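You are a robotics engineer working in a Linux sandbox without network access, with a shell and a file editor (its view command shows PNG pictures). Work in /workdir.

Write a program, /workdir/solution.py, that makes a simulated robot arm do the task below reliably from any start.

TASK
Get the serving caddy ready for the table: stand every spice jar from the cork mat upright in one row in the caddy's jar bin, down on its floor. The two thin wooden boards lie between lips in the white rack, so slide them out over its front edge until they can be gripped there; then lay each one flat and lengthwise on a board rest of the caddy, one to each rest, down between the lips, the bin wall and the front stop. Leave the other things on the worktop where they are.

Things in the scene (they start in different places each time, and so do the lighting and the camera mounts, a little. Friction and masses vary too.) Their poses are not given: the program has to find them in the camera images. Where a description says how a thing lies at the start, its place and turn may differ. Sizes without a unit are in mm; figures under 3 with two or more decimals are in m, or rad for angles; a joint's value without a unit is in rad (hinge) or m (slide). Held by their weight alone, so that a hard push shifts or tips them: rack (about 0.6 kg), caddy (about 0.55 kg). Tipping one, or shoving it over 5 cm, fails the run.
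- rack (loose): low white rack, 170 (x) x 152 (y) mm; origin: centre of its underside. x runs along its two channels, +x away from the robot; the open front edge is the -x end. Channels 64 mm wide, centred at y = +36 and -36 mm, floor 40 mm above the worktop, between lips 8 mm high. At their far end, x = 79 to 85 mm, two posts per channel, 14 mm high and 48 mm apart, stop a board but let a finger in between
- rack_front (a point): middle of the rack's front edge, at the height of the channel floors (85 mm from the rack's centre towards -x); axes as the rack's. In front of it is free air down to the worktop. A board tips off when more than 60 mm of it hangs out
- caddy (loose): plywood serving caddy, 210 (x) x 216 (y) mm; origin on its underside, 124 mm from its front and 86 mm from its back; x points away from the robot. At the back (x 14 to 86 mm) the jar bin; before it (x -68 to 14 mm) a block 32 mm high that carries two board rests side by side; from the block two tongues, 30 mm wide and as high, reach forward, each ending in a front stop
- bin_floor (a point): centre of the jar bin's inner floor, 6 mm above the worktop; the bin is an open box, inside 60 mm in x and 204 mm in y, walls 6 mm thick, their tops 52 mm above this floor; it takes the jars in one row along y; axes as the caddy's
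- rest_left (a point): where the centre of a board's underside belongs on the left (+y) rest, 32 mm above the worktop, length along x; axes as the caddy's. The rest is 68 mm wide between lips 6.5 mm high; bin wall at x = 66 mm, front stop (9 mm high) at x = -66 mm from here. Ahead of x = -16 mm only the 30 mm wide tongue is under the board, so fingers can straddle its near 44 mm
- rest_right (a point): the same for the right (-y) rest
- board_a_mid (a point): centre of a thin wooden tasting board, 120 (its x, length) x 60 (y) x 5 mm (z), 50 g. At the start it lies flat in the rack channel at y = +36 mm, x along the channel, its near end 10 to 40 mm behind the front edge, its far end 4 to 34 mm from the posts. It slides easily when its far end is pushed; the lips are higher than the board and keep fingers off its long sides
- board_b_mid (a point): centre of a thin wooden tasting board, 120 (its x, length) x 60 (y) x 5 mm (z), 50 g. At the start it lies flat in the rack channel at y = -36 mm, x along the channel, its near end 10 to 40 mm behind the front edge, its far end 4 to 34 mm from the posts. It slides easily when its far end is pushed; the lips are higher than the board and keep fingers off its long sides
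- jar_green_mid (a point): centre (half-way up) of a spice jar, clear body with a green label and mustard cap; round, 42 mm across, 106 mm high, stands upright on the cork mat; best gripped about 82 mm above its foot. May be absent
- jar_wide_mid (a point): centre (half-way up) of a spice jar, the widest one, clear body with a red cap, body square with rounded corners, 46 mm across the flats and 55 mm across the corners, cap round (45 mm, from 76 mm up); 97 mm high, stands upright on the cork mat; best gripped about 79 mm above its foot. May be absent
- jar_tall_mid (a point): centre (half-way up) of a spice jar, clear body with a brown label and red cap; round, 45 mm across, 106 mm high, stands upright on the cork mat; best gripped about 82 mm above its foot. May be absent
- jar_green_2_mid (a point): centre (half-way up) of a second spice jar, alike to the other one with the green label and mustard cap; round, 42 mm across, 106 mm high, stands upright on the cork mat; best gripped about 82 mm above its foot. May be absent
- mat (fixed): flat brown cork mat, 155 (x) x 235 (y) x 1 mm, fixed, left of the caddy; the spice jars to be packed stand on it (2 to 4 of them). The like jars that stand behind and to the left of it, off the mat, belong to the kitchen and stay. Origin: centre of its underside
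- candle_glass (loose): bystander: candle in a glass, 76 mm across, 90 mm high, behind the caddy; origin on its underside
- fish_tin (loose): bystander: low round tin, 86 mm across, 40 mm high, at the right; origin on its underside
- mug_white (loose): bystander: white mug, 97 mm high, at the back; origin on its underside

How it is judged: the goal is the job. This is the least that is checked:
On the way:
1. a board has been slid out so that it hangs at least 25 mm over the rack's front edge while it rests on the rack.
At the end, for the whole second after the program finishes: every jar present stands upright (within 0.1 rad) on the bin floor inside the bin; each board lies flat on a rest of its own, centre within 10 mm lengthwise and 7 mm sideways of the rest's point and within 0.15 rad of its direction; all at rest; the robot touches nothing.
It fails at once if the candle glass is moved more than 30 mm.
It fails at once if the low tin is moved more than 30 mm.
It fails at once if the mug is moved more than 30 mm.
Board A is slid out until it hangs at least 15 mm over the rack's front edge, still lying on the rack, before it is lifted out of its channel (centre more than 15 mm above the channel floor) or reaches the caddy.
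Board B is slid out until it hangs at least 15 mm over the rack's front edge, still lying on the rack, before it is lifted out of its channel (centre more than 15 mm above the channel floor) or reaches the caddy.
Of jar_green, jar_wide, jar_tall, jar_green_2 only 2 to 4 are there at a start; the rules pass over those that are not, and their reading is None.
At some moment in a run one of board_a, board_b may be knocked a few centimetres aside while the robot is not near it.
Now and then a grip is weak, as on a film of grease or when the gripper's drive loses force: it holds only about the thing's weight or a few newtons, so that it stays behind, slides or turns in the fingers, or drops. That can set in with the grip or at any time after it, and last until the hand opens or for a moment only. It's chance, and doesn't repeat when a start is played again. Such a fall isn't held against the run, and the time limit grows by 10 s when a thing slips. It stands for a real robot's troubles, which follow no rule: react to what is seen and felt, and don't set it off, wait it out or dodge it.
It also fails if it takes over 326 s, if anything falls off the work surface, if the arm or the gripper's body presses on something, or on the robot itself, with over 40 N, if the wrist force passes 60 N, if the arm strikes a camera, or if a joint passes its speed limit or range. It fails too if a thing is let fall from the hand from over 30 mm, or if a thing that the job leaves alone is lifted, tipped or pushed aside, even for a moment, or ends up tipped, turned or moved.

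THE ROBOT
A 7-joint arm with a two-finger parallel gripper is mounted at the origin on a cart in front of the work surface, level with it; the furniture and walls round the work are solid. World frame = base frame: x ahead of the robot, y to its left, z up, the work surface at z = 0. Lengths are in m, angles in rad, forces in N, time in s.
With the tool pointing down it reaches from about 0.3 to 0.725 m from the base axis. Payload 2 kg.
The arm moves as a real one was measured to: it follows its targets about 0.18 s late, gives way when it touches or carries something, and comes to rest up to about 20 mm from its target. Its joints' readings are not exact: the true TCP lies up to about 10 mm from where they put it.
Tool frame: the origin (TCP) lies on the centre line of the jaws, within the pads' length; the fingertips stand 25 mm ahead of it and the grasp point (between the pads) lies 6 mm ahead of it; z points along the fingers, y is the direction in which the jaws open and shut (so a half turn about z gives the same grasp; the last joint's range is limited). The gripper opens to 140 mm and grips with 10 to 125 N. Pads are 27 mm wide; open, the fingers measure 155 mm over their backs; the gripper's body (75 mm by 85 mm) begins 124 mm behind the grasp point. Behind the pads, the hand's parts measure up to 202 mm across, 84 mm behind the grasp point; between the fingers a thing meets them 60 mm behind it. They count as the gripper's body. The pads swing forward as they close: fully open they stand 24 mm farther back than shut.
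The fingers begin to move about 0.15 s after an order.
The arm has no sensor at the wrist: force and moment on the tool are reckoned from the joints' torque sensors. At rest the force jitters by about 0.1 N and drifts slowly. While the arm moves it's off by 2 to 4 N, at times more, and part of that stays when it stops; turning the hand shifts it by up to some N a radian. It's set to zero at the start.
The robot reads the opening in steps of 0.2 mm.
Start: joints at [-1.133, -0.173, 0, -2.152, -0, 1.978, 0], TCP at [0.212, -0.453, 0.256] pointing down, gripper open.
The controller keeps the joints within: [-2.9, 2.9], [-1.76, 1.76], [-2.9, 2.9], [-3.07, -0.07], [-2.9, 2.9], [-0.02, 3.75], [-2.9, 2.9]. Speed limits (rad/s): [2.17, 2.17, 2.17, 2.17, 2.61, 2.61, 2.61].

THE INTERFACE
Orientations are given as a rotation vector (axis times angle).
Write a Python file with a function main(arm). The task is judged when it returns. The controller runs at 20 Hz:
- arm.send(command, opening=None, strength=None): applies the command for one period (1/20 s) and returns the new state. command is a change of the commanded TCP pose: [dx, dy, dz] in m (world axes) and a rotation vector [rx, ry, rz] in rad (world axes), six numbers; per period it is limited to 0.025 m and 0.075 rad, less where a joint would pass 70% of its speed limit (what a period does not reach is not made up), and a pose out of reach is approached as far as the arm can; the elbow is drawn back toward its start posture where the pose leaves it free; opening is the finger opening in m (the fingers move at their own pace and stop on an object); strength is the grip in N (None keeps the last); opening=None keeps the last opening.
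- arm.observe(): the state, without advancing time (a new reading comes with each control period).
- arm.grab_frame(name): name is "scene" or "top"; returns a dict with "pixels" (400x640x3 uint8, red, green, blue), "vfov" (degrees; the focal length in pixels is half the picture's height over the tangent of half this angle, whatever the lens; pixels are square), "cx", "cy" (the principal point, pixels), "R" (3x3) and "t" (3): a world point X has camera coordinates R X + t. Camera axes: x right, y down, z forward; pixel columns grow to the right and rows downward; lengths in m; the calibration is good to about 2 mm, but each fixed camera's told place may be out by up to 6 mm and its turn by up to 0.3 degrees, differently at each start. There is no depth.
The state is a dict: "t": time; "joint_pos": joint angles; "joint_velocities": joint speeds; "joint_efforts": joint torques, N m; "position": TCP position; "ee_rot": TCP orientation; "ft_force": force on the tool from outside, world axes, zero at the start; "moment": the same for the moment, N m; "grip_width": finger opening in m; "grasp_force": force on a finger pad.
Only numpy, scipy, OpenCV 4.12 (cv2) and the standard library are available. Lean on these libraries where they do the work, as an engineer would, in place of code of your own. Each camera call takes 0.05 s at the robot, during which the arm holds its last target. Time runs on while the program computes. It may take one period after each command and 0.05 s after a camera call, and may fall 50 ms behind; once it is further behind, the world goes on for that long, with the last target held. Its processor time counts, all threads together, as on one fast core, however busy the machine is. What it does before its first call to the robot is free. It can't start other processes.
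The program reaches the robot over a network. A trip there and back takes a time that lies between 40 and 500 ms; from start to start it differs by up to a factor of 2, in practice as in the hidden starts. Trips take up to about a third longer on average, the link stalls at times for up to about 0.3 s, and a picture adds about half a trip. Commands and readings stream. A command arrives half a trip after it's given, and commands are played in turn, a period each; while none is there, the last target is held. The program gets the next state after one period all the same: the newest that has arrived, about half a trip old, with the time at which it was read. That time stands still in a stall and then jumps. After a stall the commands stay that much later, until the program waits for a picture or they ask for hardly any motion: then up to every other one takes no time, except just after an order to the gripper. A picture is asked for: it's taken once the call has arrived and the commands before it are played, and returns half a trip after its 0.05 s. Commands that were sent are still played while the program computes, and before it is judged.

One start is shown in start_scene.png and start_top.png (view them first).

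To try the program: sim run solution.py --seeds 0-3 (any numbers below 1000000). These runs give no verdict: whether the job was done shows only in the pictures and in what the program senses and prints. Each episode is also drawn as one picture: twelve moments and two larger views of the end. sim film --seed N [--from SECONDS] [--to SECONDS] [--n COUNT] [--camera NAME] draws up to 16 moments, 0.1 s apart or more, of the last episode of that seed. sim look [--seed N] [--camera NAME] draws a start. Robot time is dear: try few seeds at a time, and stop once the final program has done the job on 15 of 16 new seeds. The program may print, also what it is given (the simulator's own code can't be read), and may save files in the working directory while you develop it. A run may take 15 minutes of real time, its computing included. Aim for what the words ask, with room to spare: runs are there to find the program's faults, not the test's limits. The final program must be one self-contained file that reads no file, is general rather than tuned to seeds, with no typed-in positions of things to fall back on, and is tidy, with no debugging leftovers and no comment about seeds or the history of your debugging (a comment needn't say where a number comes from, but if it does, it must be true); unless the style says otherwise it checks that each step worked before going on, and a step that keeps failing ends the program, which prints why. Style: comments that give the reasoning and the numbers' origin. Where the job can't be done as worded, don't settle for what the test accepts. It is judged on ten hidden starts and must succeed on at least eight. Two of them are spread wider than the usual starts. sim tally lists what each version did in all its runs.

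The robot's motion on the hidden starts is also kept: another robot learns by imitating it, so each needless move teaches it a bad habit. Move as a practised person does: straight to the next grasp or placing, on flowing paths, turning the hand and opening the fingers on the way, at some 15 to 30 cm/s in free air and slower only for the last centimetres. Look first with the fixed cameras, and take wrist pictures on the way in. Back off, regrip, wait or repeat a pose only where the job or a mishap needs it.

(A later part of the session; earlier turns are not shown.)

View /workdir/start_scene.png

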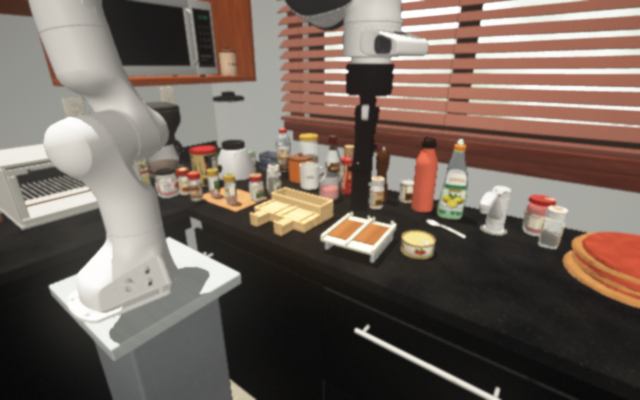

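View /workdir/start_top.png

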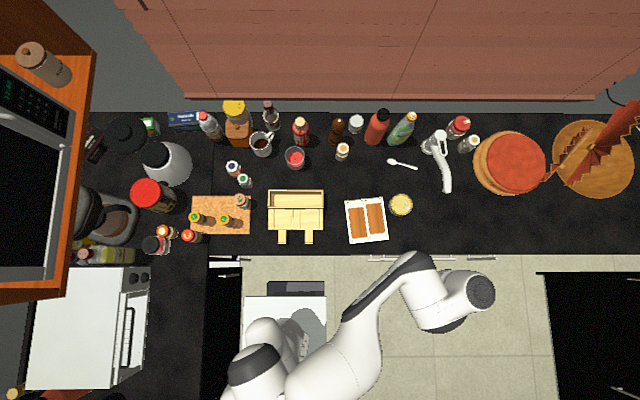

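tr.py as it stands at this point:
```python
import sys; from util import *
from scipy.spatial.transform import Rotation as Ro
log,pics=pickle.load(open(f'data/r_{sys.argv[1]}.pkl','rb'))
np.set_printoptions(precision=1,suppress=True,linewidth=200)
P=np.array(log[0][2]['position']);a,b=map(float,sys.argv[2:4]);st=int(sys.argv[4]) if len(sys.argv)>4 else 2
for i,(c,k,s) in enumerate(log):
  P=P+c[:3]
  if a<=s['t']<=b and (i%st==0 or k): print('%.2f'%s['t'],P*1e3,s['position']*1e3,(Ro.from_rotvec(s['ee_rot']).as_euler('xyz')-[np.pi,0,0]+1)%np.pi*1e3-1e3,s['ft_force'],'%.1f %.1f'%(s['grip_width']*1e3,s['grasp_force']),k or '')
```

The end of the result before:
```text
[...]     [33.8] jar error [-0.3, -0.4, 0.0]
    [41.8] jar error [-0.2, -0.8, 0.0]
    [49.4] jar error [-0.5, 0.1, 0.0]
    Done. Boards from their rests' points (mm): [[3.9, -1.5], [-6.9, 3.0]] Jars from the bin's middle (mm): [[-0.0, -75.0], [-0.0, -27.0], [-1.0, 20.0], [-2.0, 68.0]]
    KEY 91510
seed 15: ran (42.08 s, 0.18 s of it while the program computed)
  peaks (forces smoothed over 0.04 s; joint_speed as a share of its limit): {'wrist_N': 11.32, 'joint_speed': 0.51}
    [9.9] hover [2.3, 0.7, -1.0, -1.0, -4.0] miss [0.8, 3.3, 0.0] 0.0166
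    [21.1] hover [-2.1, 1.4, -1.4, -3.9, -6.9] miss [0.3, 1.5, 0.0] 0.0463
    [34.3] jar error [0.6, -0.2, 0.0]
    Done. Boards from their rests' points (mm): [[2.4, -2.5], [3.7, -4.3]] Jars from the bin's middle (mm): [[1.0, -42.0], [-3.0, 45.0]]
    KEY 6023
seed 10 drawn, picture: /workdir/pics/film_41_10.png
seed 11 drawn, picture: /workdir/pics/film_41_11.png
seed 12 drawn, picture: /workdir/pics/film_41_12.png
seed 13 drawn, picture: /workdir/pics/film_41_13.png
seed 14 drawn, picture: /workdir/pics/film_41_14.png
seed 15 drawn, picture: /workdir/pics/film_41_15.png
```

```bash
cd /workdir; grep -A60 "seed 13: ran" o2.txt | sed -n 22,42p | cut -c1-250; python3 tr.py 39175 34.6 38 2;  grep -A32 "seed 15: ran" o2.txt | cut -c1-200; python3 tr.py 6023 20.5 23.2 2
```

```text
    [28.1] gripped 0.0399 39.6859 [0.7, 2.3, -5.1, 10.2, -1.8]
    [30.7] gate [-1.5, 2.3, 9.1, 4.9, 0.6] 0.0397
    [31.7] down True [0.9, 1.3, 3.1, 4.6, 1.5] y -0.0632 0
    [34.7] wide at grasp [-0.9, -0.4, 5.1, -0.2, -0.8] yaw 0.3662
    [35.0] jar error [-0.2, 1.2, 0.0]
    [35.2] gripped 0.0437 40.5439 [0.4, 0.7, -2.9, 0.4, 0.6]
    35.8 s: the thing slipped from the fingers
    [37.4] survey [0.539, -0.042, -0.203, 0.0] [0.494, -0.303, -0.087, 0.0] [0.499, 0.018, -0.201, 0.032] [0.479, -0.084, -0.2, 0.032] [('wide', [0.509, 0.215, 0.001]), ('tall', [0.494, 0.352, 0.001])] 1
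    [40.1] wide at grasp [1.3, -0.2, 7.5, -2.8, 0.6] yaw 0.2773
    [40.7] gripped 0.0435 40.4679 [1.5, 0.8, -0.5, -0.0, 1.0]
    [43.0] gate [-3.2, 1.6, -4.3, -0.2, -0.7] 0.0435
    [44.4] down False [1.7, 0.3, 1.3, 2.5, 0.2] y -0.0008 0
    [47.8] tall at grasp [0.8, 0.4, 8.3, -3.5, -1.1] yaw -0.2618
    [48.1] jar error [1.4, -3.8, 0.0]
    [48.3] gripped 0.043 39.5765 [1.4, 1.1, 0.6, -3.5, 1.5]
    [50.9] gate [0.1, 0.9, 18.8, -2.5, 0.7] 0.043
    [51.8] down False [-0.5, 0.1, 1.2, 0.8, -1.2] y 0.0604 0
    [53.9] survey [0.539, -0.042, -0.203, 0.0] [0.494, -0.303, -0.087, 0.0] [0.5, 0.023, -0.206, 0.032] [0.479, -0.083, -0.198, 0.032] [] 3
    Done. Boards from their rests' points (mm): [[1.3, 3.5], [2.2, -0.4]] Jars from the bin's middle (mm): [[-0.0, -62.0], [2.0, -4.0], [-3.0, 63.0]]
    KEY 39175
seed 14: ran (56.7 s, 0.23 s of it while the program computed)
34.62 [511.8 212.3  90.2] [507.8 212.4 106. ] [   0.2    0.7 1734. ] [ 6.  -1.4  0.9] 72.0 0.0 
34.72 [510.9 213.7  87.6] [506.9 212.3  96.1] [   3.7    0.8 1734.3] [ 5.1 -0.  -0.7] 72.0 0.0 
34.77 [510.6 214.4  87.3] [506.8 212.4  92.9] [   4.9    0.7 1734.3] [ 5.9 -0.8 -1.2] 72.0 0.0 {'opening': 0.0, 'strength': 40}
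35.00 [510.3 214.8  87.2] [507.4 212.8  87.4] [   4.    -0.  1734.4] [ 6.4 -0.4 -0.4] 64.0 0.0 
35.10 [510.  215.3  87.2] [508.  213.2  88. ] [   1.5   -0.4 1734.7] [8.9 0.6 0.4] 43.7 40.5 
35.20 [510.  215.4  87.2] [508.2 213.4  88.1] [   0.2   -0.6 1734.9] [ 6.1 -1.1 -1.4] 43.7 40.5 
35.30 [506.6 214.7 105.6] [507.9 213.2  87.6] [   0.8   -0.1 1735. ] [ 5.7 -0.8  1.4] 43.7 40.1 
35.40 [505.8 214.1 123.4] [507.8 213.1  87.4] [   0.9    0.5 1735.1] [ 6.  -0.7  0.8] 44.6 17.5 
35.50 [505.8 214.1 145.5] [508.2 213.1  88.7] [   0.1    1.  1735.1] [ 5.9  0.1 -1.8] 44.6 17.2 
35.60 [505.6 214.4 169.7] [508.1 212.1  96.2] [   5.7    4.  1734.2] [ 5.1 -1.6 -2.5] 44.6 15.4 
35.70 [505.6 214.2 194.6] [509.4 211.7 112.5] [   8.5    5.9 1733.3] [ 4.9 -0.4 -2.5] 44.6 8.5 
35.80 [507.6 206.6 209.2] [510.9 212.  136.8] [   7.8    6.8 1732.5] [ 5.7 -0.9 -0.4] 26.8 0.0 
35.90 [503.2 211.9 207.2] [512.  212.2 164.7] [   3.8    7.2 1731.8] [ 6.7 -0.9  0.6] 0.2 0.0 
36.00 [489.2 210.7 213.1] [512.5 211.1 190.2] [  -2.4    6.3 1730.7] [ 6.1 -1.6  2.1] 0.0 0.0 
36.10 [477.  214.8 214.2] [512.1 210.2 205.3] [  -9.8    3.6 1728.4] [ 7.6 -1.2  1.8] 0.0 0.0 
36.20 [456.6 218.7 213.6] [507.3 210.2 210.4] [  -7.9    2.1 1728.5] [ 7.6 -0.4  0.4] 0.0 0.0 
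36.30 [432.5 219.9 213.1] [498.3 212.  210.7] [  -4.4   -0.4 1731.4] [ 8.  -1.7  0.5] 0.0 0.0 
36.40 [406.6 221.1 212.7] [482.6 214.9 209.3] [   3.8   -1.1 1732.1] [ 7.  -1.   0.3] 0.0 0.0 
36.50 [378.9 222.3 212.2] [460.7 218.2 208.3] [  12.2   -0.6 1733.2] [ 7.4 -1.  -0.2] 0.0 0.0 
36.60 [350.9 223.6 211.6] [436.  221.  208.5] [  17.     0.1 1734.4] [ 6.3 -1.8 -0.9] 0.0 0.0 
36.70 [322.9 224.8 211. ] [409.4 223.4 209.3] [  18.4    0.3 1735. ] [ 6.1 -1.5 -0. ] 0.0 0.0 
36.80 [294.9 226.  210.4] [381.7 225.7 209.9] [  16.6   -0.  1735.5] [ 7.9 -0.4 -0.1] 0.0 0.0 
36.90 [267.7 225.  210.9] [354. 228. 210.] [  11.9   -0.8 1736. ] [ 6.9 -1.4 -0.7] 0.0 0.0 
37.00 [248.5 223.6 211.4] [326.7 230.4 209.4] [   5.    -2.5 1736.1] [ 5.2 -1.4  0.3] 0.0 0.0 
37.10 [238.3 223.5 211. ] [297.8 230.7 208.8] [   7.1    0.4 1736.6] [5.7 0.  0.1] 0.0 0.0 
37.20 [236.4 219.7 211. ] [272.2 228.6 209.2] [  12.8    6.1 1736.9] [4.4 0.  0.5] 0.0 0.0 
37.58 [248.2 218.1 209.1] [242.  219.6 209.5] [  -3.7    9.  1734.6] [ 5.7 -0.7  0.2] 0.0 0.0 {'opening': 0.072, 'strength': 40}
37.67 [266.8 221.3 206.7] [241.5 218.9 208.9] [  -3.     9.7 1734.3] [ 5.5 -0.8  0.2] 0.0 0.0 
37.77 [284.7 221.2 203.9] [241.6 218.8 208.8] [  -2.7    9.1 1733.5] [ 4.2 -0.5 -0.2] 0.9 0.0 
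37.88 [310.4 220.7 200.3] [247.3 219.2 208.2] [  -9.4    4.3 1730.1] [3.5 0.  0.1] 24.5 0.0 
37.98 [332.8 220.  197.2] [259.4 219.6 206.9] [ -16.7   -1.  1726.4] [ 4.2 -0.4  0.5] 49.5 0.0 
seed 15: ran (42.08 s, 0.18 s of it while the program computed)
  peaks (forces smoothed over 0.04 s; joint_speed as a share of its limit): {'wrist_N': 11.32, 'joint_speed': 0.51}
  printed:
    [0.2] survey [0.491, -0.015, -0.066, 0.0] [0.452, -0.226, -0.182, 0.0] [0.457, -0.191, -0.183, 0.04] [0.456, -0.264, -0.182, 0.04] [('tall', [0.495, 0.39, 0.001]), ('green', [0.443, 0.235, 0.001])
       tip contrast 0.8179
    [3.5] touch [3.0, 6.0, 0.7] [5.1, -1.0, 6.9, 1.5, 13.7] [-4.1, 0.9, 5.1]
    [4.9] drawn 0.073 0.0667 [24.3, -3.5, 9.5, 4.2, 23.8] [1.3, 1.8, 5.2]
    [6.2] overhang 0.0481 [0.454, -0.226, -0.182, 0.0] [4.9, -0.2, 2.6, -2.8, 3.3]
    [7.5] gripped 0.0582 40.0554 [-1.5, -0.8, -1.5, 1.1, -8.4]
    [9.9] hover [2.3, 0.7, -1.0, -1.0, -4.0] miss [0.8, 3.3, 0.0] 0.0166
    [10.3] gate [-0.7, 1.0, 3.3, 7.3, 2.6]
    [11.1] down None [1.4, -1.4, 1.7, -2.0, 2.9]
       tip contrast 0.8033
    [14.6] touch [3.0, 5.5, 0.4] [7.2, -1.5, 10.8, 2.9, 19.4] [-1.8, 1.8, 5.6]
    [16.1] drawn 0.084 0.0762 [21.8, -5.7, 9.4, 3.2, 17.7] [0.3, 1.8, 4.2]
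    [17.5] overhang 0.0466 [0.453, -0.227, -0.162, 0.0] [5.5, -4.0, 4.4, -2.8, 16.5]
    [18.9] gripped 0.058 41.1782 [-1.9, 1.1, 0.1, -2.6, -12.1]
    [21.1] hover [-2.1, 1.4, -1.4, -3.9, -6.9] miss [0.3, 1.5, 0.0] 0.0463
    [21.6] gate [-1.3, 0.6, 2.0, 1.0, -0.5]
    [22.2] down None [0.9, -0.4, 1.9, -5.4, 1.3]
    [26.1] green at grasp [1.6, -0.2, 8.6, 4.3, -1.7] yaw 0.0
    [26.7] gripped 0.0397 39.7496 [1.8, 1.4, 0.6, 4.3, 0.9]
    [29.0] gate [-0.7, 1.3, 26.7, 1.4, -0.6] 0.0397
    [30.0] down False [0.1, 0.3, 1.2, 2.5, 0.3] y -0.042 0
    [34.0] tall at grasp [2.2, 0.7, 7.8, -5.1, -1.9] yaw -0.7854
    [34.3] jar error [0.6, -0.2, 0.0]
    [34.5] gripped 0.043 39.4615 [2.4, 1.2, 0.9, -3.2, 0.3]
    [37.2] gate [-0.2, 1.1, 28.5, -7.1, 0.1] 0.043
    [38.3] down False [-0.5, 1.2, 0.5, 1.5, 1.6] y 0.0404 0
    [40.6] survey [0.491, -0.015, -0.066, 0.0] [0.453, -0.227, -0.162, 0.0] [0.445, 0.038, -0.02, 0.032] [0.439, -0.068, -0.047, 0.032] [] 2
    Done. Boards from their rests' points (mm): [[2.4, -2.5], [3.7, -4.3]] Jars from the bin's middle (mm): [[1.0, -42.0], [-3.0, 45.0]]
    KEY 6023
seed 10 drawn, picture: /workdir/pics/film_41_10.png
20.51 [392.5 -63.5  67.4] [383.4 -69.1  74.6] [  -2.5 -204.1  -55.3] [-2.3 -0.8  0.2] 58.0 40.8 
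20.60 [394.2 -62.5  67. ] [383.  -68.3  70.3] [  -0.4 -200.6  -55.7] [-2.4 -1.2  0.2] 58.0 40.8 
20.70 [395.5 -62.3  66.8] [382.7 -67.6  67.3] [   1.6 -198.2  -57.5] [-3.5 -1.2  0.7] 58.0 40.8 
20.80 [396.9 -62.1  66.9] [383.8 -66.7  65.8] [   2.1 -200.4  -62.7] [-2.1 -1.3  0.2] 58.0 40.8 
21.15 [402.9 -67.4  63.4] [386.8 -65.3  64.7] [   1.3 -207.1  -70.7] [-3.4 -1.  -0.4] 58.0 40.8 
21.26 [404.5 -70.   62.1] [387.2 -65.3  64.7] [   1.6 -207.5  -71.1] [-3.2 -1.  -0.1] 58.0 40.8 
21.35 [403.8 -70.2  62.9] [388.8 -65.1  64.8] [   1.2 -210.6  -74.2] [-3.8 -1.4  0.7] 58.0 40.8 
21.45 [405.  -70.1  62.1] [392.1 -64.9  64.1] [   0.4 -214.1  -84.6] [-2.3  0.1  0.4] 58.0 40.8 
21.55 [405.7 -69.8  61.6] [394.1 -65.4  62.6] [   0.4 -213.   -96.1] [-2.7 -0.3  0.3] 58.0 40.8 
21.66 [405.5 -69.7  55.3] [395.3 -66.1  61.5] [   1.3 -212.3 -101.4] [-2.7 -0.4  0.4] 58.0 40.8 
21.75 [403.7 -70.1  53. ] [396.3 -66.1  60.8] [   2.1 -213.2 -102. ] [-3.3  0.2  0.4] 58.0 40.8 
21.85 [400.7 -70.9  48.1] [397.1 -66.1  60. ] [   2.6 -214.1 -102.3] [-2.9  1.2  0.6] 58.0 40.8 
21.95 [399.7 -71.4  43.7] [398.1 -66.6  57.8] [   2.2 -216.7 -103.3] [-3.1  1.   0.2] 58.0 40.8 
22.06 [398.6 -71.4  46.1] [398.1 -66.6  54. ] [   3.3 -215.9 -104.7] [-3.  -0.4  1.1] 58.0 40.8 
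22.15 [397.1 -70.5  46. ] [397.5 -66.9  50.2] [   3.5 -215.4 -106.2] [-2.6 -1.   0.5] 58.0 40.8 
22.26 [396.3 -69.2  51.2] [396.7 -66.9  46.7] [   2.9 -213.5 -104.6] [-3.7 -0.3  6.5] 58.0 41.2 {'opening': 0.082, 'strength': 40}
22.35 [394.1 -67.1  53.2] [396.8 -66.9  46.8] [   1.3 -213.6 -101.2] [-2.6  0.1  4.6] 58.0 41.1 
22.45 [393.3 -65.9  53.3] [396.8 -66.9  46.8] [   1.  -213.7 -100.6] [-2.3  0.   3.1] 58.0 41.0 
22.55 [393.2 -65.5  53.5] [397.  -66.9  47.1] [   0.7 -214.4 -100.9] [-2.3 -0.5  1.2] 72.0 0.0 
22.65 [393.8 -65.   65.3] [397.3 -66.8  47.8] [   0.4 -215.4 -101.6] [-2.8 -0.4  0.9] 82.1 0.0 
22.75 [396.7 -64.8  81.4] [397.4 -66.3  48.4] [   0.3 -215.3 -101.5] [-3.5 -0.2  0.7] 82.1 0.0 
22.86 [399.2 -63.2 104.5] [396.2 -65.6  49.6] [   1.1 -211.6 -101.3] [-3.5  0.2  0.6] 82.1 0.0 
22.95 [399.2 -63.1 128.7] [394.9 -64.4  54. ] [   3.1 -205.7 -101.2] [-2.3  0.4 -0.5] 82.1 0.0 
23.05 [399.1 -62.5 148.9] [396.2 -62.9  65.7] [   8.3 -201.  -104.3] [-2.8  0.4 -0.6] 82.1 0.0 
23.16 [399.5 -57.5 161.9] [400.  -61.8  87.4] [  18.  -199.2 -110.7] [-2.3  0.2 -1.2] 82.1 0.0
```

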